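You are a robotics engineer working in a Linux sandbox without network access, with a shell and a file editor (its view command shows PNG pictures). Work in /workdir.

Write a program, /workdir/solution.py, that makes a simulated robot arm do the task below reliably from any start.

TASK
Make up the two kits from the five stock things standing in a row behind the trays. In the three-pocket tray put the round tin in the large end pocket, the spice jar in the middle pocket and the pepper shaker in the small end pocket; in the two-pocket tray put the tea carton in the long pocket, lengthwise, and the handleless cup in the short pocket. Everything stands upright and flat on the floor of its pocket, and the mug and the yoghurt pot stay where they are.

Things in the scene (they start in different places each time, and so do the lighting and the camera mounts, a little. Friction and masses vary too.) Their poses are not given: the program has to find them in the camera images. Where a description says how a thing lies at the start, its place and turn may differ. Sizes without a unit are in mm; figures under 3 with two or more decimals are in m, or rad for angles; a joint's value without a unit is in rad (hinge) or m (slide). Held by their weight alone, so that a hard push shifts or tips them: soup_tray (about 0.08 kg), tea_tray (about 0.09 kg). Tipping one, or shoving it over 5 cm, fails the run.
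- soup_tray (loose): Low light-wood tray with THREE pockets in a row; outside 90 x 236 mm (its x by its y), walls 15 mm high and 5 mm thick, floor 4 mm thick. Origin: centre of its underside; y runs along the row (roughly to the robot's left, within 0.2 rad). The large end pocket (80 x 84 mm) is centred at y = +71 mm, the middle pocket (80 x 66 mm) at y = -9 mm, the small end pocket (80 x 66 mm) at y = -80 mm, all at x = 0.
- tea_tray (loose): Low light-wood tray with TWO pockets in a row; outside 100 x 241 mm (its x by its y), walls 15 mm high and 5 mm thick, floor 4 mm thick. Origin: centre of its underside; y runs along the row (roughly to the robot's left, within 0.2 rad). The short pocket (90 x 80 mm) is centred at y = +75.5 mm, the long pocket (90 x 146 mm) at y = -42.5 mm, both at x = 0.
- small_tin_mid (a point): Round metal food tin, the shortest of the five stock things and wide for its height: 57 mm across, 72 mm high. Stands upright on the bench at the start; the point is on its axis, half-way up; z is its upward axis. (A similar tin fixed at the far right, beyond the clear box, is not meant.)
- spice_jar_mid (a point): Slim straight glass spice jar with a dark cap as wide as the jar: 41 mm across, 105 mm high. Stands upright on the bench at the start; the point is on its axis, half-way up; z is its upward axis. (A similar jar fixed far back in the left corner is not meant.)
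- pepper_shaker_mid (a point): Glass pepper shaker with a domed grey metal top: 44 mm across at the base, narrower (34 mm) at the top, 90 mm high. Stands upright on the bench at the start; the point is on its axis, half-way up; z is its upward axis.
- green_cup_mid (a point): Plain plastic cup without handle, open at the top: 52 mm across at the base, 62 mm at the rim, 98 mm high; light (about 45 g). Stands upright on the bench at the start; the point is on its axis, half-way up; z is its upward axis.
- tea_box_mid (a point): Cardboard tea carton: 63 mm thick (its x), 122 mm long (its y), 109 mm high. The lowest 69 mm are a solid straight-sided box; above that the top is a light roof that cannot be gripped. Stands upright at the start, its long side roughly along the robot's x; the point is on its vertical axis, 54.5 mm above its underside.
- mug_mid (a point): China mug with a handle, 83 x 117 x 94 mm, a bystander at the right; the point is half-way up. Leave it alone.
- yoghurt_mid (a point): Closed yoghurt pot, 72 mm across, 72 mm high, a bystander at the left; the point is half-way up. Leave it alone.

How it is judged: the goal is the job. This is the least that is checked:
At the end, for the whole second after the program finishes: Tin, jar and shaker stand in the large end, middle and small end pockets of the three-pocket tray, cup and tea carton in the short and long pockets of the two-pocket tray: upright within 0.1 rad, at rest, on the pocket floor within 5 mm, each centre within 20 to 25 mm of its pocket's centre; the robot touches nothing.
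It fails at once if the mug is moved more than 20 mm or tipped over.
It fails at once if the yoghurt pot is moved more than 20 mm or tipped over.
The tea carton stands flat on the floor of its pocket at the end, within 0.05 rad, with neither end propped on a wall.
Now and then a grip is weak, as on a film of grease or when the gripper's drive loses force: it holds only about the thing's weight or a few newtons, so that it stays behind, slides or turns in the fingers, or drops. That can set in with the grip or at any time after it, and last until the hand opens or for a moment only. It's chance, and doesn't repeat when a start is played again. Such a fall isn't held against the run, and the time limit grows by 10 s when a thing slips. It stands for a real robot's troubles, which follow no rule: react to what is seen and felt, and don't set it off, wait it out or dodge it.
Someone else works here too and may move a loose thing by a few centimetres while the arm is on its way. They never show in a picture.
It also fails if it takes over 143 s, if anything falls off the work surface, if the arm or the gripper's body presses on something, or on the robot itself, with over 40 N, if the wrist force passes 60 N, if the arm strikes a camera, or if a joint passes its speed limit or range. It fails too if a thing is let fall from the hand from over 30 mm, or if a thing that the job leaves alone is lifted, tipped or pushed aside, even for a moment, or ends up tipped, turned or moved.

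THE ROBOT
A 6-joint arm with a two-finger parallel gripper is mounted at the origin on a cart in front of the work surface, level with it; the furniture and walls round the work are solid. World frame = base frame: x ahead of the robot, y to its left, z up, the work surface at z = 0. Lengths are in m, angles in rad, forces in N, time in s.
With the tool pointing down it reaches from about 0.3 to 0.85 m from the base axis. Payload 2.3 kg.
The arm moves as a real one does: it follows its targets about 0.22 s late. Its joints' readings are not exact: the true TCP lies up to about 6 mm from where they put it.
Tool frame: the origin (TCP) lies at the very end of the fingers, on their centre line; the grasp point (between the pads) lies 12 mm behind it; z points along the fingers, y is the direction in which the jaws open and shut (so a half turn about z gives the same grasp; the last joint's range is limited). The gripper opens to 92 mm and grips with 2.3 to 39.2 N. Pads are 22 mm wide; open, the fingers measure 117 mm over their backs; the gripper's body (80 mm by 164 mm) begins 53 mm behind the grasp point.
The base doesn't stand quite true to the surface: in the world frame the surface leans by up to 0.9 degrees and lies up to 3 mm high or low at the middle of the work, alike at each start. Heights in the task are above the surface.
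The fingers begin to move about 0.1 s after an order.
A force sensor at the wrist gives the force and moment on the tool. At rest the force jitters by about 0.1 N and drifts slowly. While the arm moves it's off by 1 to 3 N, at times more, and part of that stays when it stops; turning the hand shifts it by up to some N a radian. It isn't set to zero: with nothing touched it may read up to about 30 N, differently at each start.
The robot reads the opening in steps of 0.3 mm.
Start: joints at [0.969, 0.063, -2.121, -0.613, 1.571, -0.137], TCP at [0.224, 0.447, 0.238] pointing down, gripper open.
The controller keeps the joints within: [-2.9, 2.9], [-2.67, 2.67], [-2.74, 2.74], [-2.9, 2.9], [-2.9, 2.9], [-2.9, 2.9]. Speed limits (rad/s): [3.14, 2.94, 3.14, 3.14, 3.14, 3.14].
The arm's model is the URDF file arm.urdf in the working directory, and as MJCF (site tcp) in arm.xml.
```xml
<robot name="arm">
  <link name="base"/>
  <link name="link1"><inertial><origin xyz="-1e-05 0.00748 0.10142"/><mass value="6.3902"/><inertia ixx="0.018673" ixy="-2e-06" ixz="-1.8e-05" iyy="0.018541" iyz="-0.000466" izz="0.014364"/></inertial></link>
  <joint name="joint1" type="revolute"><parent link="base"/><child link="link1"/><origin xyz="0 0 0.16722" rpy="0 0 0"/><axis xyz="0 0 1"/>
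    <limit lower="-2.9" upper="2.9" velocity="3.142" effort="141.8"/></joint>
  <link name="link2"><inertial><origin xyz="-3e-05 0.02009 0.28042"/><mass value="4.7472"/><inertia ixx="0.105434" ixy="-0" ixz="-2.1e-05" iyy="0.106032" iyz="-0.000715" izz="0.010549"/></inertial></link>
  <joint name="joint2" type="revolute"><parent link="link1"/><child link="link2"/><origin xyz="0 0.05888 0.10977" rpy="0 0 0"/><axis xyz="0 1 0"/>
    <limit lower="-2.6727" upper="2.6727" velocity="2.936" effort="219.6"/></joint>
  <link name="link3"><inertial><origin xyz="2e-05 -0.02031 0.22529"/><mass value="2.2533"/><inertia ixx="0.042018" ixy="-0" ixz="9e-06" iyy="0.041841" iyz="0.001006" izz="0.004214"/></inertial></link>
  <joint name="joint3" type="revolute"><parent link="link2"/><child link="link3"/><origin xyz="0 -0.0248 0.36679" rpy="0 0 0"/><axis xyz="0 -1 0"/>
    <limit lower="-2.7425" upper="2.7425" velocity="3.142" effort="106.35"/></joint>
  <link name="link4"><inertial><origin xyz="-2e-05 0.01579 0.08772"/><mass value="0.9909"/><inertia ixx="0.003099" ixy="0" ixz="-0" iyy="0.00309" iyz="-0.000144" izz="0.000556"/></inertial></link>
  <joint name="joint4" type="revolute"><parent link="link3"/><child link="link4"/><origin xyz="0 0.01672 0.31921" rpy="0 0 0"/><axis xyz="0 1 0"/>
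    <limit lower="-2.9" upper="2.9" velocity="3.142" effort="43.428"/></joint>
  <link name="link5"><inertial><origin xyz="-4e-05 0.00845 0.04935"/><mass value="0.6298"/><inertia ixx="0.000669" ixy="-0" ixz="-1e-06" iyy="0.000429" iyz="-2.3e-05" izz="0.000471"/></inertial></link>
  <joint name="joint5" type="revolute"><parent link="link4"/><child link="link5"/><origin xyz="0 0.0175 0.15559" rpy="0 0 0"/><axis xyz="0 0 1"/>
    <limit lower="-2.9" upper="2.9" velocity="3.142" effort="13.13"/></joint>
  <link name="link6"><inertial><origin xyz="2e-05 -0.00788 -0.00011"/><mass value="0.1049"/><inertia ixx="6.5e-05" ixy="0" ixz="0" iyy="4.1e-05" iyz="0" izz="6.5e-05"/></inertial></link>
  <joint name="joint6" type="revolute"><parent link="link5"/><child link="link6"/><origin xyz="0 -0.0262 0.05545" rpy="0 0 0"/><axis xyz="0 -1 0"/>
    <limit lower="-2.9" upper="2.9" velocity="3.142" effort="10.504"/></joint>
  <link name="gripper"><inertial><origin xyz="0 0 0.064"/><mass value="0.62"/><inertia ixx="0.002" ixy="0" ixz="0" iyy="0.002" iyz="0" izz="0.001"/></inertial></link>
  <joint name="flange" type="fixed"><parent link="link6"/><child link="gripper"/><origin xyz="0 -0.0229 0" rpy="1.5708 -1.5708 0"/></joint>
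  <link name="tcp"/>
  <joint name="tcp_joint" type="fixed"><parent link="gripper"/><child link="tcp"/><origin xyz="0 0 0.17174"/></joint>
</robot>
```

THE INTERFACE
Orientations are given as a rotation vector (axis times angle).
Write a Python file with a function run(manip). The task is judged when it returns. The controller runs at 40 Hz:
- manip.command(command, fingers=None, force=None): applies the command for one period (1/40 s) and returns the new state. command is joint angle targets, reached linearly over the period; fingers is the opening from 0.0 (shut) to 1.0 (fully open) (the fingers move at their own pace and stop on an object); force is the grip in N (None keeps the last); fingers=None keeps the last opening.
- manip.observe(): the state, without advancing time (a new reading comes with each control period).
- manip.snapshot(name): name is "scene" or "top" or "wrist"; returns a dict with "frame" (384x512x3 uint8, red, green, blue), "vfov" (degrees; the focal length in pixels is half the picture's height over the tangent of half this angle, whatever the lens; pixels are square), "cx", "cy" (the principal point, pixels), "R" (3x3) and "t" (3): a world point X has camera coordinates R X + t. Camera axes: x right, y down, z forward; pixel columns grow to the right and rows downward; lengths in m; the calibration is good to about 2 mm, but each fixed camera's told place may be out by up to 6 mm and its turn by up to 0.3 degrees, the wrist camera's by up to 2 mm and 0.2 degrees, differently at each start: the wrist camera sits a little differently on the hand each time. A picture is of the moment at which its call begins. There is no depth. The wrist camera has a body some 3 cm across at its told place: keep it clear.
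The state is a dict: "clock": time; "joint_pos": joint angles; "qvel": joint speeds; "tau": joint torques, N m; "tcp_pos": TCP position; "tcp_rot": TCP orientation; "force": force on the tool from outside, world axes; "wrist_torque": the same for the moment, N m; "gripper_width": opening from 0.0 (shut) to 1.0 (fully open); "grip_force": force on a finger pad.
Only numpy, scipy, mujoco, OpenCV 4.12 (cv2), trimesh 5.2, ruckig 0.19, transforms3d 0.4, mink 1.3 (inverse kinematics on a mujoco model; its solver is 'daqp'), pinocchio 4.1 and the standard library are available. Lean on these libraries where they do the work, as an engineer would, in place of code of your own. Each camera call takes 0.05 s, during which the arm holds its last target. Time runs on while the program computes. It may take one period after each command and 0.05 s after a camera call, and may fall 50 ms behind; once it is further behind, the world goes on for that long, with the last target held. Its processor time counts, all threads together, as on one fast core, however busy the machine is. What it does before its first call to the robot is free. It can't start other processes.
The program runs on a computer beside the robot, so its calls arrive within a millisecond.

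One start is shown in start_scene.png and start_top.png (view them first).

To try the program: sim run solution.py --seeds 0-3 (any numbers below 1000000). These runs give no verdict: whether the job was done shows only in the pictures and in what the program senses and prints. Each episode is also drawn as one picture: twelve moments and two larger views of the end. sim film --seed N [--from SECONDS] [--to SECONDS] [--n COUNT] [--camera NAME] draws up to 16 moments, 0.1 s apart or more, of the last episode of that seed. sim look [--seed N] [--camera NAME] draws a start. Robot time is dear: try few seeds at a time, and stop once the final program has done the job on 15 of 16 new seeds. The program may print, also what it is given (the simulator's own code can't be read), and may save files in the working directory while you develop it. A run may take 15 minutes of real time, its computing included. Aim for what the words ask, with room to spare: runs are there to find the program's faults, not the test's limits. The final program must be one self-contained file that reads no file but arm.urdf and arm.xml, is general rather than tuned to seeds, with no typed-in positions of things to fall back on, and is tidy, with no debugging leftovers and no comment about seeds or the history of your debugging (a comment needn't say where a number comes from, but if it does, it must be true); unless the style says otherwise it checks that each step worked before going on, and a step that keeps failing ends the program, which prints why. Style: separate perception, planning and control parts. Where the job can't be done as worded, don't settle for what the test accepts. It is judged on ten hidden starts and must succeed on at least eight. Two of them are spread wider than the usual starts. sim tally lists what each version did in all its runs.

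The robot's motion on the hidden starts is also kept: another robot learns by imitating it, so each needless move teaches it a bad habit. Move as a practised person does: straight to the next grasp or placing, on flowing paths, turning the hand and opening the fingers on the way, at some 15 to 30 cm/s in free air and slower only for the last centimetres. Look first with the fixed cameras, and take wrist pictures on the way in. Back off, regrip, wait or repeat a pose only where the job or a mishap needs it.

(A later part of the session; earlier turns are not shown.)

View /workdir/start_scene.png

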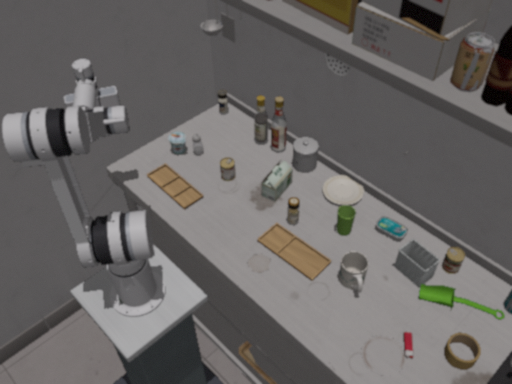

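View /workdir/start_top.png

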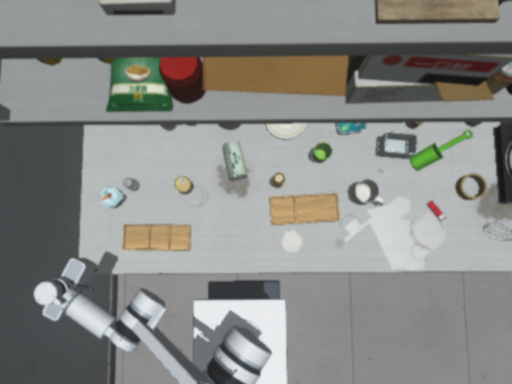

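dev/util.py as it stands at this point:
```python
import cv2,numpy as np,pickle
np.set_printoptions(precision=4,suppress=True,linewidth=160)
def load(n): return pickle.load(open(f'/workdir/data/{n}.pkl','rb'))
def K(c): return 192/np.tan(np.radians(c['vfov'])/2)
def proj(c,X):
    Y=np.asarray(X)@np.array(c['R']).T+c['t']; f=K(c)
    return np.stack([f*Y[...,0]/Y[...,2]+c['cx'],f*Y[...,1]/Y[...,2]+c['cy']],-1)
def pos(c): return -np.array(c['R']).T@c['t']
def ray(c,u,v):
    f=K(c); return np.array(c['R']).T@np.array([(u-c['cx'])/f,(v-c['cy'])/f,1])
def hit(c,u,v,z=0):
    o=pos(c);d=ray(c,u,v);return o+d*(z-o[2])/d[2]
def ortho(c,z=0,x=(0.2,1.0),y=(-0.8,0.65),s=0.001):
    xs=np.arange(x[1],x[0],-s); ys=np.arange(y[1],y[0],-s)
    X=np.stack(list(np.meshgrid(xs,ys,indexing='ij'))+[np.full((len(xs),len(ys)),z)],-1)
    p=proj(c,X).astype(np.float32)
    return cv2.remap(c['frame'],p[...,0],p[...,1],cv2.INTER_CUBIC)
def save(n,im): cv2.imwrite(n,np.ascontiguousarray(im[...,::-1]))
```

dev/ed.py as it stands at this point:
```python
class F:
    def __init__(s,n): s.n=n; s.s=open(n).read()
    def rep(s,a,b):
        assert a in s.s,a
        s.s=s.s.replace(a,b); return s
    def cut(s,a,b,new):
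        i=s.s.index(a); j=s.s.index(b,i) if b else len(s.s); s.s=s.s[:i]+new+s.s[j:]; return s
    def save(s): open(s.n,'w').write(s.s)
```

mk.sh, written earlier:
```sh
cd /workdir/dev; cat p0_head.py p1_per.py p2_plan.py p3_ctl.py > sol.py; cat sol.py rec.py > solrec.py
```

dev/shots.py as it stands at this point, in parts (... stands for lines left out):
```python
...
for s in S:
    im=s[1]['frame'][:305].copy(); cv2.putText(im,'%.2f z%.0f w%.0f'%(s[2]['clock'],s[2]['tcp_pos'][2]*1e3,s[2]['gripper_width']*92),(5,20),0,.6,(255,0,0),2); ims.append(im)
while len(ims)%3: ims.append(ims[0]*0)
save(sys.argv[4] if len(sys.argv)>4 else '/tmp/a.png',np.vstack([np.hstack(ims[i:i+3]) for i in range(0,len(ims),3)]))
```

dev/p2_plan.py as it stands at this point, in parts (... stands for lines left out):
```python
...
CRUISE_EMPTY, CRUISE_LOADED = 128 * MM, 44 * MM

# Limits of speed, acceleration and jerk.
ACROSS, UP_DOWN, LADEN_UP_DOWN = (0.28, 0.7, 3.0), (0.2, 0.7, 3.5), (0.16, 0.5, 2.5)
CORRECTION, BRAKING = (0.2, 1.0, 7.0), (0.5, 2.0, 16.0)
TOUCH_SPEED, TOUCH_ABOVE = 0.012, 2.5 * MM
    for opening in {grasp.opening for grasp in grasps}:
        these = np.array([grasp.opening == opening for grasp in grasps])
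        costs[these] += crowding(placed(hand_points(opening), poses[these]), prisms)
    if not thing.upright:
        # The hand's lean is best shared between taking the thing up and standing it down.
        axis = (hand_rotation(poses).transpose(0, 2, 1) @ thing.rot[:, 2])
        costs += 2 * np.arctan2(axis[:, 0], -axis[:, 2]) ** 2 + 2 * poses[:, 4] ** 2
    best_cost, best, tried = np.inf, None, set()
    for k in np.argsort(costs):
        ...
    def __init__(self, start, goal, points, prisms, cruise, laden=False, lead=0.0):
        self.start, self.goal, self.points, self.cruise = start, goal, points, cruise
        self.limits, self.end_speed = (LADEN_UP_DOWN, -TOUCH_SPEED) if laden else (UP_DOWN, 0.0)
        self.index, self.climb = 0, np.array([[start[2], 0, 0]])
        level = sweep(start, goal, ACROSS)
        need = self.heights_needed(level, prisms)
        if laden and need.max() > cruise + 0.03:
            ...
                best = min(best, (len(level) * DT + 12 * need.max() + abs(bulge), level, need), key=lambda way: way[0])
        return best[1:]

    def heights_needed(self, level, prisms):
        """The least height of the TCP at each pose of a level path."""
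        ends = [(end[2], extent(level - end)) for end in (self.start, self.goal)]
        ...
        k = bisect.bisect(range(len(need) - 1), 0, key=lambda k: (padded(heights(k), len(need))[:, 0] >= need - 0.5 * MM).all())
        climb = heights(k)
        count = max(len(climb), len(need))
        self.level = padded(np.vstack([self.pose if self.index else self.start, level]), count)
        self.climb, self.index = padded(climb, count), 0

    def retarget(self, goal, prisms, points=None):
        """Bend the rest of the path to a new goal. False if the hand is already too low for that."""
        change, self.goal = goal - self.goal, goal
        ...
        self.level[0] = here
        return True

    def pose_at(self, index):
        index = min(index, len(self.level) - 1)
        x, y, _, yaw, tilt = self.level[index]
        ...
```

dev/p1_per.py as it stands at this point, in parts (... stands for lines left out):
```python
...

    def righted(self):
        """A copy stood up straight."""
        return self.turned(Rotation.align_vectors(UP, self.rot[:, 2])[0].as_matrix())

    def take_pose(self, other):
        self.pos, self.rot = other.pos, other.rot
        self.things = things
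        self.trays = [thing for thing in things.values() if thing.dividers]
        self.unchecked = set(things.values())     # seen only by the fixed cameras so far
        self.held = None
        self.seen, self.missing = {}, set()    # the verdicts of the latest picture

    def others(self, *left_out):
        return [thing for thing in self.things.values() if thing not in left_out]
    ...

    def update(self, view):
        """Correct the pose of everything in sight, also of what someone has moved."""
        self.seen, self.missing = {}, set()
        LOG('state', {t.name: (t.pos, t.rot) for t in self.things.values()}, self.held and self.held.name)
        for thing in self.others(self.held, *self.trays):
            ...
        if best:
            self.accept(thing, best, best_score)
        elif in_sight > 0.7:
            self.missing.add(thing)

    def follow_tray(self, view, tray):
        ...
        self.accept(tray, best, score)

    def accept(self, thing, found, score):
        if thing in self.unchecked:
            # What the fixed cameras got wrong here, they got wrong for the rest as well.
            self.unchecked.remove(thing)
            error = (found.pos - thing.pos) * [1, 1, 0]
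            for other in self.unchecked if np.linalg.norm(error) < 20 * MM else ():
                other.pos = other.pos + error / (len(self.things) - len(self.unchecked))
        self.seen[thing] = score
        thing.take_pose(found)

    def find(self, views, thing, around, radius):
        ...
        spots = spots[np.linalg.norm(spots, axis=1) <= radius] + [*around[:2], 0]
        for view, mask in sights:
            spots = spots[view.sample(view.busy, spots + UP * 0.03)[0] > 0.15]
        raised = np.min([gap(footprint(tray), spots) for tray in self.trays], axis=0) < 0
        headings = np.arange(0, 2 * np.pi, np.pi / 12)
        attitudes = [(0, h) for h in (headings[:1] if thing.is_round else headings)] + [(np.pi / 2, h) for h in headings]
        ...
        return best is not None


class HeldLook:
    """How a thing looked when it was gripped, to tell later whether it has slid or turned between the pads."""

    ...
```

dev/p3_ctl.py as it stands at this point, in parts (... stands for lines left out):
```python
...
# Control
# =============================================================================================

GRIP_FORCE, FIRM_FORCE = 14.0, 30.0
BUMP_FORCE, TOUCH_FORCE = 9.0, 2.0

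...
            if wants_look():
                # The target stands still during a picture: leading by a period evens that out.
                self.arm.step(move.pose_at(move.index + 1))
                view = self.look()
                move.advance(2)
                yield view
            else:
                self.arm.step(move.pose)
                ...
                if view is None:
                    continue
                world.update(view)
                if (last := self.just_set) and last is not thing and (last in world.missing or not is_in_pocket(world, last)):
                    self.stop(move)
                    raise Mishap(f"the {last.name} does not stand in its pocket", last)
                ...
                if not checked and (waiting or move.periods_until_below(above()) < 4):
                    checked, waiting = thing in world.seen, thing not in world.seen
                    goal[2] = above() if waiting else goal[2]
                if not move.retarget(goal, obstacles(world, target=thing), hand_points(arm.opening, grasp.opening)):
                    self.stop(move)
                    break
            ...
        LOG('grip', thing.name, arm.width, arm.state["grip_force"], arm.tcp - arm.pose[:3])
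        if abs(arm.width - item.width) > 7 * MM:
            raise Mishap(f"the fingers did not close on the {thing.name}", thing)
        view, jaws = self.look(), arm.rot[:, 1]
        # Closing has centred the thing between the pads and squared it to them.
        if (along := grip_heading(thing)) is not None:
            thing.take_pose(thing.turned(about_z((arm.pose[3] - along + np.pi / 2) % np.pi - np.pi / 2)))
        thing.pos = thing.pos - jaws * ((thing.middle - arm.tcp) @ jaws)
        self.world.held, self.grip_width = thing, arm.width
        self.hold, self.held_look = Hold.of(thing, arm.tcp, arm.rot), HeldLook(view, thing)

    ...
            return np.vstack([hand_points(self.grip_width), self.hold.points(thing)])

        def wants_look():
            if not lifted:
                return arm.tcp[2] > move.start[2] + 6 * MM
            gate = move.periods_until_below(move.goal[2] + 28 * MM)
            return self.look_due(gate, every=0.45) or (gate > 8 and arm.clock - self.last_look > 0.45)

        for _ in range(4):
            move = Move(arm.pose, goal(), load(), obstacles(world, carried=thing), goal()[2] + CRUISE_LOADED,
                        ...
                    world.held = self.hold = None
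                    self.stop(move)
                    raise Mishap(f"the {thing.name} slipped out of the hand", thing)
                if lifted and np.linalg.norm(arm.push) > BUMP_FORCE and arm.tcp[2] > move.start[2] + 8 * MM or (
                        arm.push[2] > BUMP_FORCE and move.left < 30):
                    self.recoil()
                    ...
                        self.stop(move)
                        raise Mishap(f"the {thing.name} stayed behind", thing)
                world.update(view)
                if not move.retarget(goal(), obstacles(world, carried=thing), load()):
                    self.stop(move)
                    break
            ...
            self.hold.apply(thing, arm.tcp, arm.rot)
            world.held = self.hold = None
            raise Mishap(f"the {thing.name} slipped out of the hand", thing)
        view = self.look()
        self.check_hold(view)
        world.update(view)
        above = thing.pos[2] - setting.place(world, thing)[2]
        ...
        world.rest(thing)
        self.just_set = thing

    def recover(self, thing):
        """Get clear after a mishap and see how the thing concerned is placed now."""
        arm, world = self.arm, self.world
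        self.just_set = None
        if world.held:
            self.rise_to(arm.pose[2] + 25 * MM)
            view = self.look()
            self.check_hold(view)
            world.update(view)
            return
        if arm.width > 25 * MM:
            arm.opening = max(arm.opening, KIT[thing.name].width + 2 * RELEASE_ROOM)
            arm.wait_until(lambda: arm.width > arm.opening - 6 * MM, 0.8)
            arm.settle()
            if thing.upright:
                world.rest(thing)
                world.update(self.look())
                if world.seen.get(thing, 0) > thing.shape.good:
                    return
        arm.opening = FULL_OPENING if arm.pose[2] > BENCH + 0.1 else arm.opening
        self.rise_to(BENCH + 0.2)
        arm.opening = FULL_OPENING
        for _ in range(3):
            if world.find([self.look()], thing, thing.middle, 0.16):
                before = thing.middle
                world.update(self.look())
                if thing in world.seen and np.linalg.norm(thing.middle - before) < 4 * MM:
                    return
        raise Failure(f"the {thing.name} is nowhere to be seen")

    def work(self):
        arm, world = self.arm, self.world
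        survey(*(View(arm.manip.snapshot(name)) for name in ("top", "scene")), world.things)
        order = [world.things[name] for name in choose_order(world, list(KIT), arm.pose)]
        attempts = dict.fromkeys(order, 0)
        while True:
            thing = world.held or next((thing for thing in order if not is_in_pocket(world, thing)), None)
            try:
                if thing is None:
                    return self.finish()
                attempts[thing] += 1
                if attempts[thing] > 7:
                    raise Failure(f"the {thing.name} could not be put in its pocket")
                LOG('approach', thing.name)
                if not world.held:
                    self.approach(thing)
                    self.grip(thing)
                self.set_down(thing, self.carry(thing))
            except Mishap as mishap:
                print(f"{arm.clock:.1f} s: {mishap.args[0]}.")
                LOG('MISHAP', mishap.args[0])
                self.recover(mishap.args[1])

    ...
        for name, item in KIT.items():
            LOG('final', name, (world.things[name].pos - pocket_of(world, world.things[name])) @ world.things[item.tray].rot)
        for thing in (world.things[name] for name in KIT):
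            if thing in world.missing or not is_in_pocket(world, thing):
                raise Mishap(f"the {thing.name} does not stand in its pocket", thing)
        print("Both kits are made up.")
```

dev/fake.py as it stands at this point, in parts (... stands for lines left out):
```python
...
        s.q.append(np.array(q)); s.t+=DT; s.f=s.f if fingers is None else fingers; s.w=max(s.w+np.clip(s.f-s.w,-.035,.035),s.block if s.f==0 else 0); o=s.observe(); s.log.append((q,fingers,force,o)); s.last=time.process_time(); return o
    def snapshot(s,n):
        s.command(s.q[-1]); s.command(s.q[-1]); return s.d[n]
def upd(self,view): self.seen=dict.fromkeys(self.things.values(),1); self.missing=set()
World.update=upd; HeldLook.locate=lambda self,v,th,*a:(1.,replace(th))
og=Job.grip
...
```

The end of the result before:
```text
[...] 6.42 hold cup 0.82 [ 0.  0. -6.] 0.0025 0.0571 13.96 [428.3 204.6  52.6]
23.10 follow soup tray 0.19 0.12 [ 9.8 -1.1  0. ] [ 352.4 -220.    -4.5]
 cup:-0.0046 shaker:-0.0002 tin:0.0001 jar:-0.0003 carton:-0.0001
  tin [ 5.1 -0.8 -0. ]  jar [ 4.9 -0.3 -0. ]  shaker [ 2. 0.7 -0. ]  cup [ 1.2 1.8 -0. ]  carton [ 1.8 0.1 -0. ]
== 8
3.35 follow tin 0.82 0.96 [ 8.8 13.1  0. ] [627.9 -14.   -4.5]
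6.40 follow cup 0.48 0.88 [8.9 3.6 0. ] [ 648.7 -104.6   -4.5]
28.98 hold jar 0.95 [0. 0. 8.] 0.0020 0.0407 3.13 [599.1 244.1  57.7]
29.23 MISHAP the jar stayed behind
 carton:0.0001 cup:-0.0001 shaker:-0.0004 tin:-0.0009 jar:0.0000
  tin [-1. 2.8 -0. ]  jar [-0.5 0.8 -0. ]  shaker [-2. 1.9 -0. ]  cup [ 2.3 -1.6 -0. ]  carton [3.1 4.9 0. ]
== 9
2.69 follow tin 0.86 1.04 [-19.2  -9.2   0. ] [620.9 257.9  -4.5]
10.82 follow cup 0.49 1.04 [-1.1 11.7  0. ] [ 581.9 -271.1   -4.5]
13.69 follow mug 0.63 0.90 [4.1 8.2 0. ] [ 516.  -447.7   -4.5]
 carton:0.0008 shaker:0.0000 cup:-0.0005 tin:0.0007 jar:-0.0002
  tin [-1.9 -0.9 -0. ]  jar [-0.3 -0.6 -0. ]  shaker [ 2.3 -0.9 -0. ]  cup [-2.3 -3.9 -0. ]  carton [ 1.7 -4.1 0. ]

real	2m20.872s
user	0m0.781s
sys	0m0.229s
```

```bash
cd /workdir/dev; cat > plot.py <<'E'
from util import *
import sys
d=load(sys.argv[1]); L=d['log']; t=np.array([l[3]['clock'] for l in L]); X=np.array([l[3]['tcp_pos'] for l in L]); F=np.array([l[3]['force'] for l in L])
t0,t1=(float(sys.argv[2]),float(sys.argv[3])) if len(sys.argv)>3 else (0,t[-1])
from scipy.spatial.transform import Rotation as Ro
R=Ro.from_rotvec([l[3]['tcp_rot'] for l in L]).as_matrix(); yaw=np.unwrap(np.arctan2(R[:,1,0],R[:,0,0]))
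V=np.linalg.norm(np.diff(X,axis=0),axis=1)/np.diff(t); W,H=1800,170
rows=[('speed',np.r_[0,V],0,.4),('z',X[:,2],0,.25),('yaw',yaw,-3,3),('width',[l[3]['gripper_width']*92 for l in L],0,100),('grip',[l[3]['grip_force'] for l in L],0,40),('Fz',F[:,2]-F[0,2],-10,30)]
im=np.full((H*len(rows)+620,W,3),255,np.uint8); px=lambda a:((np.asarray(a)-t0)/(t1-t0)*W)
for s in d['shots']: x=int(px(s[2]['clock'])); cv2.line(im,(x,0),(x,H*2),(200,220,255))
for k in range(int(t0),int(t1)+1): x=int(px(k)); cv2.line(im,(x,H*2),(x,H*len(rows)),(230,230,230)); cv2.putText(im,str(k),(x,H*len(rows)+12),0,.4,(0,0,0))
for i,(n,y,a,b) in enumerate(rows):
    cv2.line(im,(0,H*(i+1)),(W,H*(i+1)),(150,150,150)); cv2.putText(im,f'{n} {a}..{b}',(3,H*i+14),0,.5,(200,0,0))
    cv2.polylines(im,[np.c_[px(t),H*(i+1)-(np.array(y)-a)/(b-a)*H].astype(np.int32)],False,(0,0,0),1,cv2.LINE_AA)
o=ortho(d['shots'][0][1],0,(.22,.82),(-.6,.55)); y0=H*len(rows)+18; k=(t>=t0)&(t<=t1)
for p,q,l in zip(X[k][:-1],X[k][1:],np.array(L,object)[k]): cv2.line(o,(int((.55-p[1])*1e3),int((.82-p[0])*1e3)),(int((.55-q[1])*1e3),int((.82-q[0])*1e3)),(255,0,0) if l[1]==0 else (0,0,255),2)
im[y0:y0+600,:o.shape[1]]=o[:600]
s=np.r_[0,np.cumsum(np.linalg.norm(np.diff(X[k][:,:2],axis=0),axis=1))]
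for j in range(3): cv2.polylines(im[:,1160:],[np.c_[s*900-j*640,y0+190*(j+1)-X[k][:,2]*900].astype(np.int32)],False,(0,0,0),1,cv2.LINE_AA)
save('/tmp/a.png',im)
E
python plot.py r_6; python - <<'E'
from util import *
for n,a,b in [('r_6',9.9,11.1),('r_8',28.1,29.3),('r_4',11.5,12.4),('r_5',29,29.8),('r_7',5.5,6.6)]:
    print(n,[(round(l[3]['clock'],2),round(l[3]['grip_force'],1),round(l[3]['gripper_width']*92,1)) for l in load(n)['log'][::2] if a<l[3]['clock']<b])
E
ls -t ../pics | head -8
```

View /tmp/a.png

```text
r_6 [(9.93, 0.0, 83.0), (9.97, 0.0, 83.0), (10.03, 0.0, 80.2), (10.07, 0.0, 75.0), (10.12, 0.0, 68.8), (10.18, 0.0, 62.3), (10.22, 14.0, 57.1), (10.32, 14.0, 57.1), (10.38, 14.0, 57.1), (10.43, 9.9, 57.1), (10.47, 7.4, 57.4), (10.53, 7.1, 57.4), (10.57, 7.1, 57.4), (10.62, 7.1, 57.4), (10.68, 7.1, 57.4), (10.72, 7.1, 57.4), (10.82, 7.1, 57.1), (10.88, 7.1, 57.1), (10.93, 0.0, 57.9), (10.97, 0.0, 62.3), (11.03, 0.0, 68.0), (11.07, 0.0, 71.4)]
r_8 [(28.15, 0.0, 67.0), (28.2, 0.0, 67.0), (28.25, 0.0, 64.1), (28.3, 0.0, 58.9), (28.35, 0.0, 52.7), (28.4, 0.0, 46.5), (28.45, 14.1, 40.5), (28.55, 14.0, 40.5), (28.6, 14.0, 40.5), (28.65, 7.9, 40.7), (28.7, 3.5, 40.7), (28.75, 3.2, 40.7), (28.8, 3.1, 40.7), (28.85, 3.1, 40.7), (28.9, 3.1, 40.7), (28.95, 3.1, 40.7), (29.05, 3.1, 40.7), (29.1, 3.1, 40.7), (29.15, 0.0, 41.8), (29.2, 0.0, 45.9), (29.25, 0.0, 51.9)]
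r_4 [(11.55, 14.0, 40.5), (11.6, 14.0, 40.5), (11.65, 14.0, 40.5), (11.7, 14.0, 40.5), (11.75, 14.0, 40.5), (11.85, 14.0, 40.5), (11.9, 14.0, 40.5), (11.95, 14.0, 40.5), (12.0, 14.0, 40.5), (12.05, 14.0, 40.5), (12.1, 14.0, 40.5), (12.15, 11.1, 40.7), (12.2, 10.7, 40.7), (12.25, 14.0, 40.5), (12.35, 30.0, 40.5)]
r_5 [(29.03, 14.0, 63.1), (29.08, 14.0, 63.1), (29.13, 14.0, 63.1), (29.18, 14.0, 63.1), (29.23, 14.0, 63.1), (29.33, 14.0, 63.1), (29.38, 14.0, 63.1), (29.43, 14.0, 63.1), (29.48, 14.0, 63.1), (29.53, 14.0, 63.1), (29.58, 14.0, 63.1), (29.63, 14.0, 63.1), (29.68, 14.0, 63.1), (29.73, 14.0, 63.1)]
r_7 [(5.55, 14.0, 57.9), (5.6, 14.0, 57.9), (5.65, 14.0, 57.9), (5.7, 14.0, 57.9), (5.75, 14.0, 57.9), (5.8, 14.0, 57.9), (5.85, 14.0, 57.9), (5.9, 14.0, 57.9), (5.95, 14.0, 57.9), (6.0, 14.0, 57.9), (6.05, 14.0, 57.9), (6.1, 14.0, 57.6), (6.15, 14.0, 57.6), (6.2, 14.0, 57.6), (6.25, 14.0, 57.4), (6.3, 14.0, 57.4), (6.35, 14.0, 57.4), (6.4, 14.0, 57.4), (6.5, 14.0, 57.1), (6.55, 14.0, 57.1)]
film_43_9.png
film_43_8.png
film_43_7.png
film_43_6.png
film_43_5.png
film_43_4.png
film_37_5.png
film_37_4.png
```

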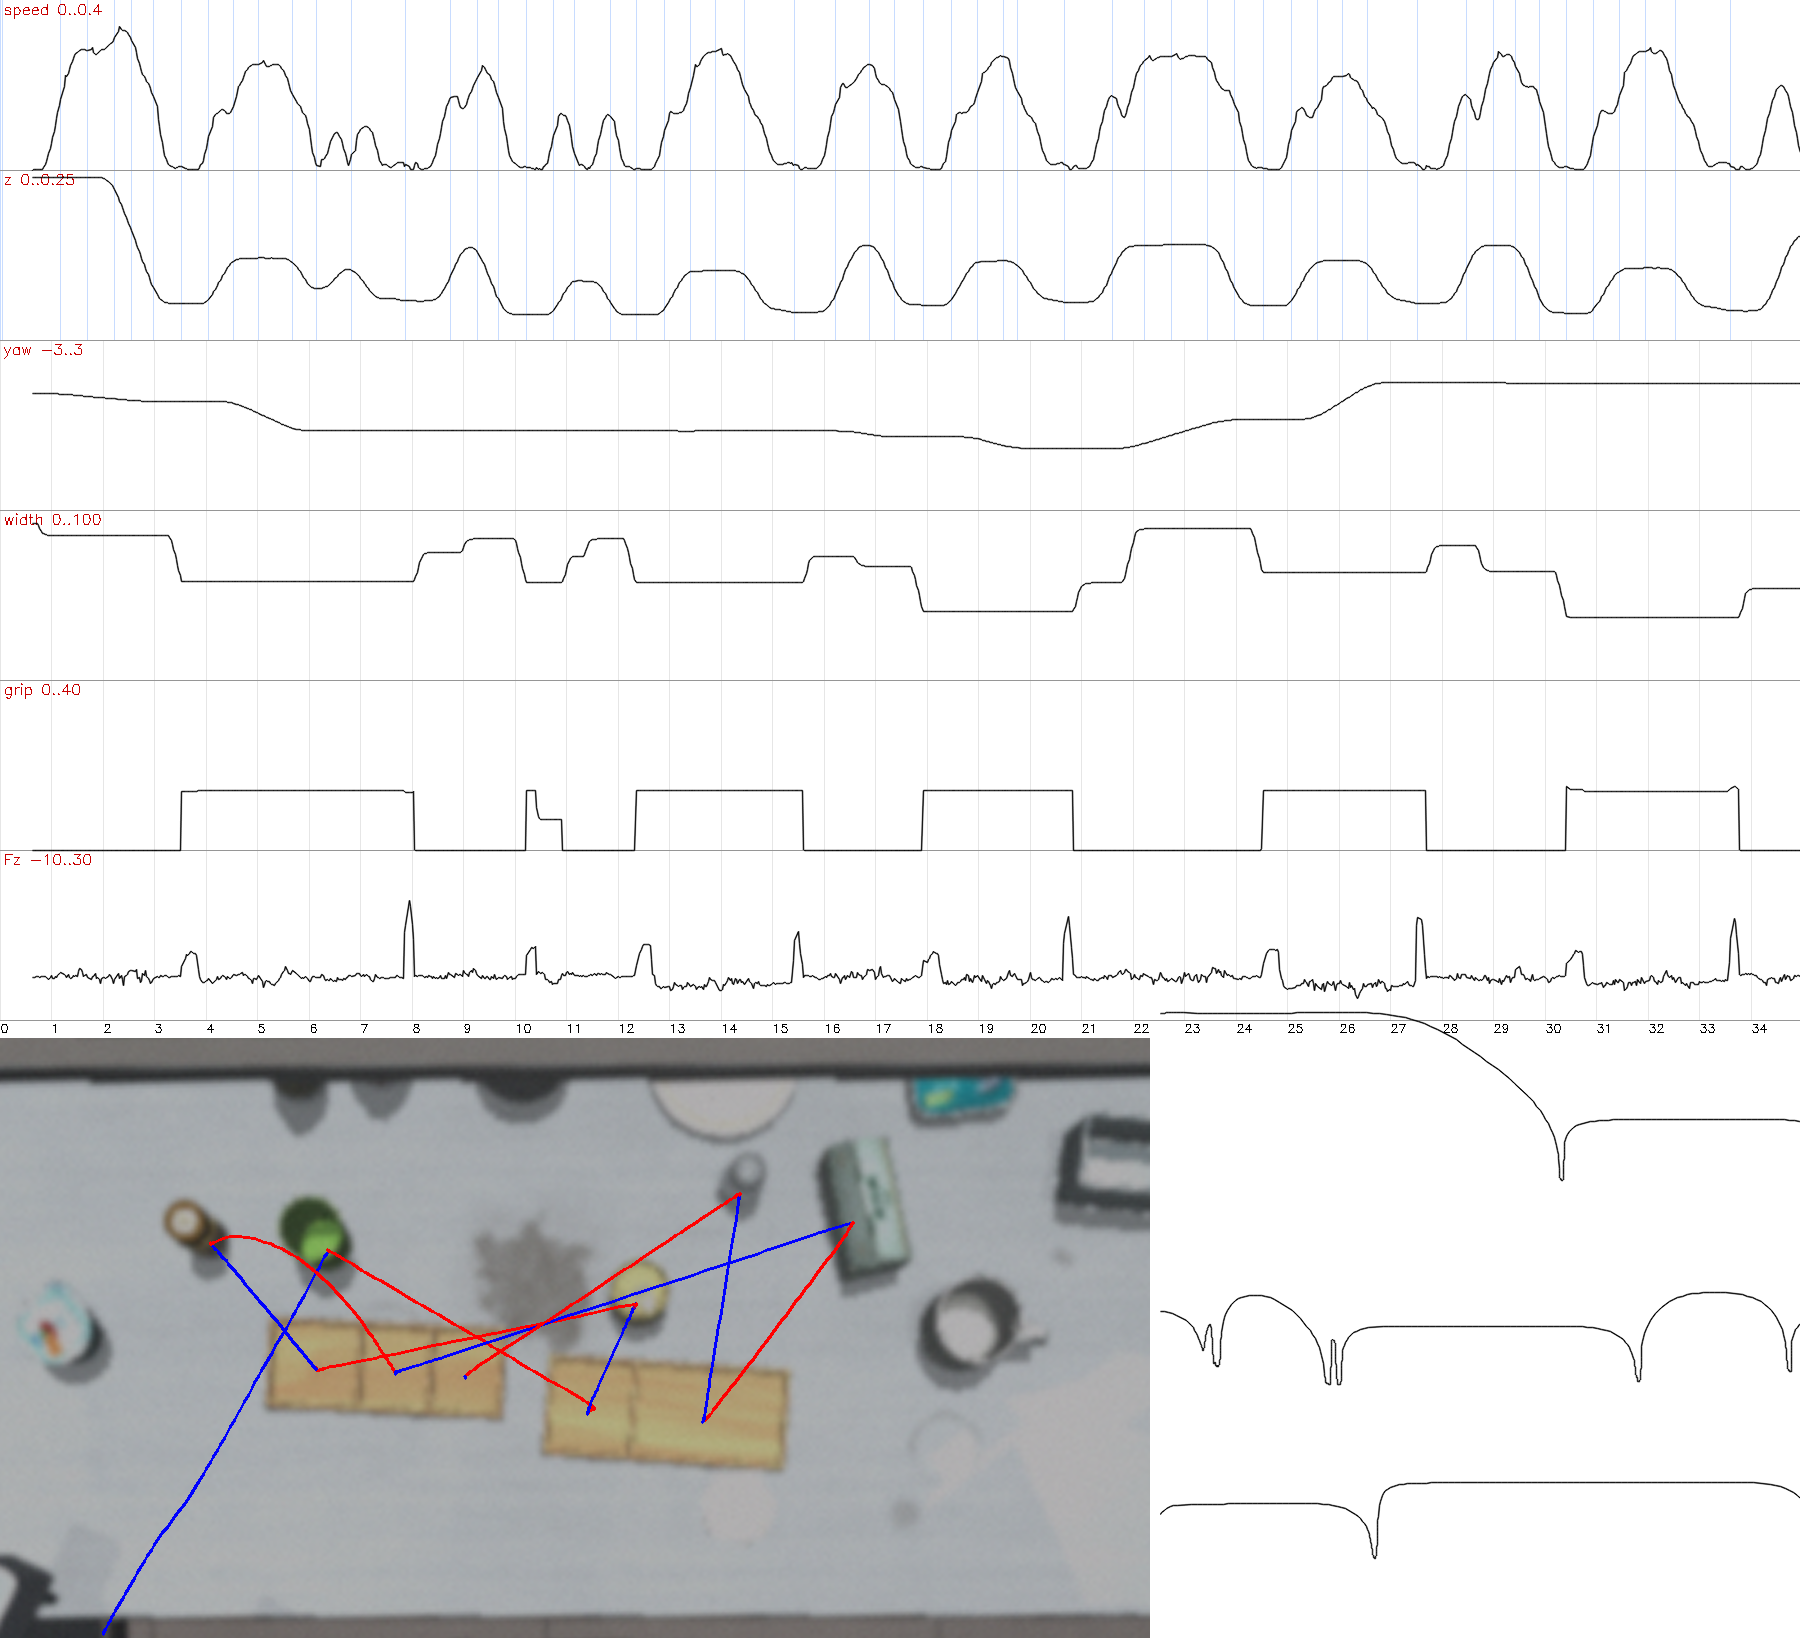

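```bash
cd /workdir/dev; python - <<'E'
from ed import F
f=F('p2_plan.py')
f.cut("    def heights_needed(","    def lay(",'''    def heights_needed(self, level, prisms, arched=True):
        """The least height of the TCP at each pose of a level path."""
        ends = [(end[2], extent(level - end)) for end in (self.start, self.goal)]
        lowest = min(self.start[2], self.goal[2])
        arch = np.minimum(self.cruise, np.min([z + 0.4 * np.sqrt(way) for z, way in ends], axis=0))
        need = arch if arched else np.full(len(level), lowest)
        points = placed(self.points, level[::2] * [1, 1, 0, 1, 1])
        over = np.full(len(points), -np.inf)
        for outline, top, room in nearby(prisms, points + UP * need[::2, None, None]):
            clash = np.where(gap(outline, points) < room, top + min(room, 15 * MM) - points[..., 2], -np.inf)
            over = np.maximum(over, np.minimum(clash.max(1), 0.26))
        over = np.repeat(over, 2)
        need = np.maximum(need, np.maximum(over, np.r_[over[1:], over[-1]])[:len(level)])
        # In a tight spot the hand goes straight up or down.
        return np.minimum(need, np.min([z + 50 * way for z, way in ends], axis=0))

    def rise(self, need, limits=None):
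        now = self.climb[self.index]
        return stroke(now, max(need.max() + 15 * MM, now[0] if now[1] >= 0 else -np.inf), limits or self.limits)

''')
f.cut("    def retarget(","    def pose_at(",'''    def retarget(self, goal, points, prisms):
        """Bend the rest of the path to a new goal. False if the hand is already too low for that."""
        change, self.goal, self.points = goal - self.goal, goal, points
        rest = min(self.index + 1, len(self.level) - 1)
        extra, level = sweep(0 * change, change, CORRECTION), self.level[rest:]
        count = max(len(extra), len(level))
        level = padded(level, count) + padded(extra, count)
        level = level[:np.flatnonzero(extent(level - goal) > 1e-6).max(initial=-1) + 2]
        need, limits = self.heights_needed(level, prisms), None
        if self.index >= self.climb[:, 0].argmax() and self.climb[rest:, 0].max() < self.climb[:, 0].max() - 2 * MM:
            # Once on its way down, the hand turns back only for what it would really hit.
            at_goal = placed(points, goal[None])
            tight = [(outline, top, 2 * MM) for outline, top, _ in prisms]
            must = self.heights_needed(level, [prism for prism in tight if not crowding(at_goal, [prism])], arched=False)
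            planned = padded(self.climb[rest:, 0], len(need))
            need = np.maximum(np.minimum(need, np.minimum(planned, planned + change[2])), must)
            if (must > planned + 2 * MM).any():
                limits = BRAKING
                if (padded(self.rise(need, limits), len(need))[:, 0] < must - 2 * MM).any():
                    return False
        here = self.pose
        self.lay(level, need, self.rise(need, limits))
        self.level[0] = here
        return True

''')
f.rep("        self.level = padded(np.vstack([self.pose if self.index else self.start, level]), count)\n","        self.level = padded(np.vstack([self.start, level]), count)\n")
f.rep("""        self.index, self.climb = 0, np.array([[start[2], 0, 0]])
""","""        self.index, self.climb, self.descending = 0, np.array([[start[2], 0, 0]]), False
""")
f.rep("        if self.index >= self.climb[:, 0].argmax() and self.climb[rest:, 0].max() < self.climb[:, 0].max() - 2 * MM:\n","        self.descending |= self.climb[:self.index + 1, 1].min() < -0.03\n        if self.descending:\n")
f.rep("""    if not thing.upright:
        # The hand's""","""    if not thing.upright:
        behind_tips = ((poses[:, None, :3] - thing.hull()) @ hand_rotation(poses))[..., 2].max(1)
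        costs += 600 * np.maximum(behind_tips - 58 * MM, 0)
        # The hand's""")
f.rep("(0.28, 0.7, 3.0), (0.2, 0.7, 3.5)","(0.27, 0.7, 3.0), (0.18, 0.7, 3.5)")
f.save()

f=F('p1_per.py')
f.rep("""        self.held = None
""","""        self.held = None
        self.misses = dict.fromkeys(things.values(), 0)    # pictures in a row that should have shown it and did not
""")
f.rep("        self.seen, self.missing = {}, set()    # the verdicts of the latest picture","        self.seen = {}                            # match scores in the latest picture")
f.rep("        self.seen, self.missing = {}, set()\n","        self.seen = {}\n")
f.rep("self.missing.add(thing)","self.misses[thing] += 1")
f.rep("        self.seen[thing] = score\n","        self.seen[thing], self.misses[thing] = score, 0\n")
f.rep("        if thing in self.unchecked:\n            # What","        if thing in self.unchecked and score > 0.7:\n            # What")
f.cut("        raised = np.min(","class HeldLook",'''        in_tray = spots[np.min([gap(footprint(tray), spots) for tray in self.trays], axis=0) < 0]
        headings = np.arange(0, 2 * np.pi, np.pi / 12)
        attitudes = [(0, h) for h in (headings[:1] if thing.is_round else headings)] + [(np.pi / 2, h) for h in headings]
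        candidates = []
        for lean, heading in attitudes:
            rot = Rotation.from_euler("ZX", [heading, lean]).as_matrix()
            places = np.vstack([spots, in_tray + UP * (TRAY_WALL if lean else TRAY_FLOOR)])
            places[:, 2] += BENCH - ((thing.shape.hull - UP * thing.shape.height / 2) @ rot[2]).min()
            candidates.append(search(sights, thing, places, [rot], others, tile=0.12))
        candidates = [trial for score, trial in sorted(candidates, key=lambda candidate: -candidate[0])[:5] if score > 0]
        if standing := next((trial for trial in candidates if trial.upright), None):
            for heading in headings[::3]:
                candidates.append(standing.turned(Rotation.from_rotvec(0.22 * about_z(heading)[0]).as_matrix()))
                self.rest(candidates[-1])
        best, best_score = None, 0.45
        for trial in candidates:
            near = trial.middle + grid(span(0.012, 0.002), span(0.012, 0.002))
            trial = search(sights, trial, near, [trial.rot])[1]
            trial = fit(sights, trial, on_bench(trial), reach=(4, 3, 2, 2))[0]
            score = np.mean([match(*sight, trial)[0] for sight in sights]) + 0.08 * (trial.lean == 0)
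            LOG('cand', thing.name, score, trial.lean, trial.middle)
            if score > best_score:
                best, best_score = trial, score
        if best:
            self.accept(thing, best, best_score)
        return best is not None


''')
f.rep("0.08 * (trial.lean == 0)","0.08 * (trial.lean < 0.01)")
f.rep("""        return self.turned(Rotation.align_vectors(UP, self.rot[:, 2])[0].as_matrix())
""","""        return self.turned(Rotation.align_vectors(UP, self.rot[:, 2])[0].as_matrix(), self.pos)

    def squeezed(self, pads, jaws):
        \"\"\"A copy as closing fingers leave it: square to the pads and midway between them.\"\"\"
        axis = self.rot[:, 2 if self.is_round else 0]
        square = unit(axis - jaws * (axis @ jaws)) if self.is_round else jaws * np.sign(axis @ jaws)
        copy = self.turned(Rotation.align_vectors(square, axis)[0].as_matrix())
        return replace(copy, pos=copy.pos - jaws * ((copy.middle - pads) @ jaws))
""")
f.save()

f=F('p3_ctl.py')
f.rep("obstacles(world, target=thing), hand_points(arm.opening, grasp.opening)):","hand_points(arm.opening, grasp.opening), obstacles(world, target=thing)):")
f.rep("move.retarget(goal(), obstacles(world, carried=thing), load())","move.retarget(goal(), load(), obstacles(world, carried=thing))")
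f.rep("(last in world.missing or not","(world.misses[last] or not")
f.cut("        view, jaws = self.look()","        self.world.held, self.grip_width","""        view = self.look()
        thing.take_pose(thing.squeezed(arm.tcp, arm.rot[:, 1]))
""")
f.rep("""            if not lifted:
                return arm.tcp[2] > move.start[2] + 6 * MM
""","""            if not lifted:
                return arm.tcp[2] > move.start[2] + 6 * MM
            if arm.force == FIRM_FORCE and arm.clock - self.last_look > 0.2 and move.left > 4:
                return True
""")
f.rep("""                if lifted and np.linalg""","""                if arm.state["grip_force"] < 0.85 * GRIP_FORCE:
                    arm.force = FIRM_FORCE
                if lifted and np.linalg""")
f.rep("14.0, 30.0","14.0, 36.0")
f.cut("    def recover(self","    def work(self",'''    def recover(self, thing):
        """Get clear after a mishap and see how the thing concerned is placed now."""
        arm, world = self.arm, self.world
        self.just_set = None
        if world.held:
            self.rise_to(arm.pose[2] + 25 * MM)
            view = self.look()
            self.check_hold(view)
            world.update(view)
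            return
        arm.opening = max(arm.opening, KIT[thing.name].width + 2 * RELEASE_ROOM)
        arm.settle()
        if thing.upright and extent(np.r_[thing.middle - arm.tcp, 0, 0]) < 20 * MM:
            world.rest(thing)
            world.update(self.look())
            if world.seen.get(thing, 0) > thing.shape.good - 0.1 and arm.wait_until(lambda: arm.width > arm.opening - 6 * MM, 0.8):
                return
        self.seek(thing)

    def seek(self, thing):
        """Find a thing anew, from above where it was last, and wait for it to come to rest."""
        arm, world = self.arm, self.world
        for height, radius in ((0.19, 0.14), (0.27, 0.28)):
            self.hover(thing.middle, height)
            if not world.find([self.look()], thing, thing.middle, radius):
                continue
            for _ in range(20):
                before = thing.middle
                arm.wait_until(lambda: False, 0.1)
                world.update(self.look())
                if thing in world.seen and np.linalg.norm(thing.middle - before) < 2 * MM:
                    return
                if thing not in world.seen and not world.find([self.look()], thing, thing.middle, radius):
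                    break
        views = [View(arm.manip.snapshot(name)) for name in ("top", "scene")]
        if not any(world.find(some, thing, [0.5, 0], 0.62) for some in (views, views[1:])):
            raise Failure(f"the {thing.name} is nowhere to be seen")

    def hover(self, place, height):
        """Bring the wrist camera over a place, with the hand upright and open."""
        arm = self.arm
        yaw = heading_of(place) + np.clip(arm.pose[3] - heading_of(place), -1.6, 1.6)
        x, y = place[:2] - 0.03 * about_z(yaw)[:2, 0]
        goal = np.array([np.clip(x, 0.37, 0.64), y, BENCH + height, yaw, 0])
        move = Move(arm.pose, goal, hand_points(arm.opening), obstacles(self.world), BENCH + CRUISE_EMPTY)
        for _ in self.play(move):
            if arm.tcp[2] > BENCH + 0.115:
                arm.opening = FULL_OPENING
        arm.settle()

''')
f.rep("""            thing = world.held or next((thing for thing in order if not is_in_pocket(world, thing)), None)
            try:
""","""            thing = world.held or next((thing for thing in order if world.misses[thing] > 1 or not is_in_pocket(world, thing)), None)
            try:
""")
f.rep("""                LOG('approach', thing.name)
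                if not world.held:
""","""                LOG('approach', thing.name)
                if not world.held:
                    if world.misses[thing] > 1:
                        raise Mishap(f"the {thing.name} is not where it was", thing)
""")
f.rep("if thing in world.missing or not","if world.misses[thing] or not")
f.save()
f=F('fake.py'); f.rep("; self.missing=set()","").save()
E
sh mk.sh; export OPENBLAS_NUM_THREADS=1; python fake.py 0 2
cat > lie.py <<'E'
# offline: can a lying thing be stood up, for many places and headings?
from fake import *
import collections
rng=np.random.default_rng(int(sys.argv[1])); kin=Kinematics(); C=collections.Counter()
for trial in range(int(sys.argv[2])):
    i=rng.integers(24); f=Fake(load(f's_{i}')); th=make_things(); job=Job(f,kin,th); w=job.world
    survey(View(f.d['top']),View(f.d['scene']),th); order=choose_order(w,list(KIT),job.arm.pose)
    k=rng.choice([j for j in range(5) if order[j]!='carton']); t=th[order[k]]
    for n in order[:k]:
        th[n].pos=pocket_of(w,th[n]); th[n].rot=th[KIT[n].tray].rot
    for _ in range(200):
        u=rng.uniform(); p=u*t.pos+(1-u)*pocket_of(w,t)+np.r_[rng.normal(0,.04,2),0]; h=rng.uniform(-np.pi,np.pi)
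        c=replace(t,rot=Rotation.from_euler('ZY',[h,np.pi/2]).as_matrix()); c.pos=p-c.rot[:,2]*c.shape.height/2; w.rest(c)
        pts=c.to_world(c.shape.edge_at)
        if min(gap(footprint(o),pts).min() for o in w.others(t,*w.trays))<.002: continue
        g=[gap(footprint(o),pts).min() for o in w.trays]
        if w.tray_under(c): c.pos=c.pos+UP*.011
        elif min(g)<0: continue
        break
    t.take_pose(c); ev=[]; sol.LOG=lambda *a: ev.append(a); f.log.clear()
    try:
        job.hover(t.middle,.19); t0=f.t; job.approach(t); job.grip(t); s=job.carry(t); pose=job.arm.pose.copy(); job.arm.settle(); err=np.linalg.norm(job.arm.tcp-pose[:3]); job.set_down(t,s)
        g=[e for e in ev if e[0]=='grasp'][0]; Q=cv2.blur(np.array(f.q),(1,5))
        r='pocket' if s.spot is None else 'spot'; info='tilt %.2f -> %.2f cost %.1f yaw %.1f -> %.1f qv %.2f T %.1f err %.4f slow %.2f'%(g[2].tilt,pose[4],g[3],g[2].yaw,pose[3],np.abs(np.diff(Q,axis=0)).max()*40,f.t-t0,err,max([x[1] for x in f.slow[1:]]+[0]))
    except (Failure,Mishap) as e: r='FAIL'; info=str(e)
    C[r]+=1; print(i,t.name,p[:2].round(2),'head %.1f'%((h-heading_of(p)+np.pi)%(2*np.pi)-np.pi),'tray' if w.tray_under(c) else '',r,info)
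print(C)
E
python lie.py 0 40
```

```text
Both kits are made up.
0 T 30.4 qv 1.14 q3 -2.66 q6 0.78 slow [(0.1, 0.526), (8.25, 0.108), (14.28, 0.049)]
    tin(y0.2 t0.00 h52 o83 c0.7) cup(y-0.0 t0.00 h68 o85 c0.2) carton(y-0.4 t0.00 h65 o89 c1.1) shaker(y-1.3 t0.00 h54 o64 c0.8) jar(y0.2 t0.00 h66 o67 c0.3)
Both kits are made up.
1 T 31.1 qv 1.44 q3 -2.67 q6 2.42 slow [(0.1, 0.598), (2.45, 0.153), (26.22, 0.155)]
    jar(y0.8 t0.00 h66 o67 c0.5) tin(y-0.0 t0.00 h52 o83 c0.6) cup(y-0.8 t0.00 h68 o85 c0.5) carton(y0.5 t0.00 h65 o89 c0.7) shaker(y1.7 t0.00 h54 o64 c0.9)
20 jar [ 0.46 -0.14] head 2.3  pocket tilt 0.75 -> -0.82 cost 4.8 yaw 2.0 -> -1.5 qv 2.81 T 7.1 err 0.0028 slow 0.00
15 cup [ 0.58 -0.25] head 3.1  pocket tilt -0.45 -> 1.12 cost 4.8 yaw -0.4 -> -1.7 qv 2.22 T 6.4 err 0.0012 slow 0.00
6 shaker [0.4  0.08] head 1.2  spot tilt 0.30 -> -1.27 cost 12.0 yaw 1.4 -> 1.9 qv 1.47 T 6.0 err 0.0022 slow 0.21
20 shaker [ 0.51 -0.06] head -0.4  pocket tilt 0.75 -> -0.82 cost 3.6 yaw -0.5 -> -0.0 qv 1.85 T 6.7 err 0.0028 slow 0.00
9 shaker [ 0.45 -0.16] head 1.1 tray pocket tilt 0.75 -> -0.82 cost 2.9 yaw 0.7 -> 0.6 qv 1.17 T 5.9 err 0.0028 slow 0.00
18 shaker [0.52 0.02] head 0.9  pocket tilt 0.90 -> -0.67 cost 3.2 yaw 0.9 -> 0.2 qv 1.21 T 6.4 err 0.0028 slow 0.00
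20 jar [ 0.46 -0.05] head 0.3  pocket tilt 0.75 -> -0.82 cost 4.0 yaw 0.2 -> -1.5 qv 2.10 T 6.5 err 0.0028 slow 0.00
9 cup [0.59 0.01] head -1.0  pocket tilt -0.30 -> 1.27 cost 5.0 yaw 2.1 -> 1.9 qv 1.94 T 6.2 err 0.0028 slow 0.14
18 shaker [0.6  0.08] head -2.8  spot tilt -0.30 -> 1.27 cost 15.0 yaw 0.5 -> 0.6 qv 1.84 T 5.9 err 0.0028 slow 0.12
9 jar [ 0.6  -0.06] head -2.7  pocket tilt -0.60 -> 0.97 cost 5.5 yaw 0.4 -> 0.2 qv 2.36 T 6.2 err 0.0013 slow 0.00
16 cup [ 0.68 -0.08] head 0.9  pocket tilt -0.45 -> 1.12 cost 8.8 yaw -2.3 -> 0.8 qv 2.34 T 8.2 err 0.0012 slow 0.16
18 tin [0.48 0.09] head 2.9  pocket tilt -0.60 -> 0.97 cost 4.1 yaw -0.0 -> -0.0 qv 3.00 T 6.3 err 0.0028 slow 0.06
14 cup [0.51 0.17] head -0.1  pocket tilt 0.45 -> -1.12 cost 4.7 yaw 0.2 -> -0.8 qv 1.65 T 6.2 err 0.0012 slow 0.11
5 jar [0.57 0.07] head -0.0  spot tilt 0.75 -> -0.82 cost 9.5 yaw 0.1 -> -0.8 qv 1.96 T 6.0 err 0.0028 slow 0.00
21 tin [0.58 0.33] head -2.0  pocket tilt -0.60 -> 0.97 cost 3.9 yaw 1.6 -> 2.3 qv 1.48 T 6.1 err 0.0012 slow 0.07
6 cup [0.5  0.07] head -1.5 tray pocket tilt -0.75 -> 0.82 cost 4.4 yaw 1.8 -> 2.3 qv 2.20 T 6.0 err 0.0028 slow 0.00
10 jar [ 0.55 -0.07] head -0.7  pocket tilt 0.75 -> -0.82 cost 4.4 yaw -0.8 -> 1.0 qv 2.08 T 7.0 err 0.0028 slow 0.05
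1 cup [ 0.54 -0.01] head -0.6  pocket tilt 0.75 -> -0.82 cost 4.3 yaw -0.6 -> -0.0 qv 1.93 T 6.8 err 0.0012 slow 0.00
1 shaker [ 0.42 -0.27] head 2.6 tray pocket tilt -0.45 -> 1.12 cost 8.2 yaw -1.1 -> -1.0 qv 2.16 T 6.7 err 0.0012 slow 0.15
2 tin [0.53 0.02] head -1.4  pocket tilt -0.75 -> 0.82 cost 4.4 yaw 1.7 -> 2.9 qv 1.87 T 6.6 err 0.0012 slow 0.00
22 tin [ 0.66 -0.1 ] head -2.6  pocket tilt -0.60 -> 0.97 cost 4.3 yaw 0.4 -> 1.3 qv 1.98 T 6.4 err 0.0028 slow 0.07
11 jar [0.41 0.13] head 0.1 tray pocket tilt 0.75 -> -0.82 cost 3.4 yaw 0.4 -> 1.3 qv 2.18 T 5.9 err 0.0028 slow 0.00
17 cup [0.67 0.15] head 1.5  pocket tilt 0.90 -> -0.67 cost 7.1 yaw 1.7 -> -0.8 qv 2.01 T 7.0 err 0.0028 slow 0.00
17 jar [0.41 0.1 ] head -3.0 tray pocket tilt -0.45 -> 1.12 cost 20.9 yaw 0.4 -> 0.0 qv 3.31 T 6.3 err 0.0027 slow 0.14
17 cup [ 0.46 -0.03] head -0.1  pocket tilt 0.75 -> -0.82 cost 4.2 yaw -0.2 -> -1.0 qv 2.35 T 6.1 err 0.0028 slow 0.00
14 cup [ 0.63 -0.09] head -2.5  pocket tilt -0.30 -> 1.27 cost 5.1 yaw 0.5 -> 1.3 qv 1.67 T 6.7 err 0.0012 slow 0.19
3 shaker [0.6  0.03] head -2.2  pocket tilt -0.90 -> 0.67 cost 38.1 yaw 1.0 -> -0.0 qv 1.22 T 7.7 err 0.0012 slow 0.36
6 jar [0.66 0.26] head -2.4  pocket tilt -0.60 -> 0.97 cost 3.9 yaw 1.1 -> -0.8 qv 1.71 T 6.2 err 0.0028 slow 0.05
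6 shaker [ 0.64 -0.11] head 2.3  pocket tilt -0.45 -> 1.12 cost 5.6 yaw -1.0 -> -0.0 qv 2.16 T 6.7 err 0.0028 slow 0.06
2 cup [0.53 0.08] head 1.2  pocket tilt 0.60 -> -0.97 cost 4.5 yaw 1.3 -> -1.0 qv 2.16 T 6.6 err 0.0028 slow 0.00
7 jar [ 0.53 -0.21] head -1.4  pocket tilt -0.75 -> 0.82 cost 5.9 yaw 1.4 -> -0.0 qv 1.58 T 6.4 err 0.0013 slow 0.00
9 cup [ 0.61 -0.26] head 2.9  pocket tilt -0.45 -> 1.12 cost 5.4 yaw -0.6 -> 1.0 qv 1.95 T 7.5 err 0.0023 slow 0.19
15 shaker [ 0.52 -0.17] head -0.4 tray pocket tilt 0.60 -> -0.97 cost 28.5 yaw -0.7 -> 1.0 qv 1.93 T 6.9 err 0.0027 slow 0.39
17 jar [ 0.49 -0.02] head 1.5  spot tilt 0.30 -> -1.27 cost 25.0 yaw 1.4 -> 1.5 qv 1.43 T 5.7 err 0.0028 slow 0.51
4 jar [0.47 0.11] head -0.3  pocket tilt 0.30 -> -1.27 cost 7.1 yaw -0.1 -> 1.9 qv 4.50 T 6.4 err 0.0028 slow 0.16
14 cup [ 0.55 -0.08] head 2.9  pocket tilt -0.45 -> 1.12 cost 5.3 yaw -0.4 -> 1.3 qv 2.04 T 7.0 err 0.0012 slow 0.18
8 cup [ 0.62 -0.1 ] head -2.0  pocket tilt -0.15 -> 1.42 cost 18.1 yaw 1.0 -> 1.0 qv 1.89 T 6.2 err 0.0023 slow 0.33
8 tin [0.55 0.15] head 2.3  pocket tilt -0.60 -> 0.97 cost 4.3 yaw -0.6 -> -0.4 qv 1.97 T 6.4 err 0.0028 slow 0.05
6 tin [0.49 0.13] head -0.4 tray pocket tilt 0.90 -> -0.67 cost 3.3 yaw -0.1 -> -0.2 qv 1.96 T 6.3 err 0.0012 slow 0.00
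21 cup [ 0.43 -0.09] head -1.7 tray pocket tilt -0.30 -> 1.27 cost 4.9 yaw 1.2 -> 1.0 qv 1.40 T 5.6 err 0.0013 slow 0.06
Counter({'pocket': 36, 'spot': 4})
```

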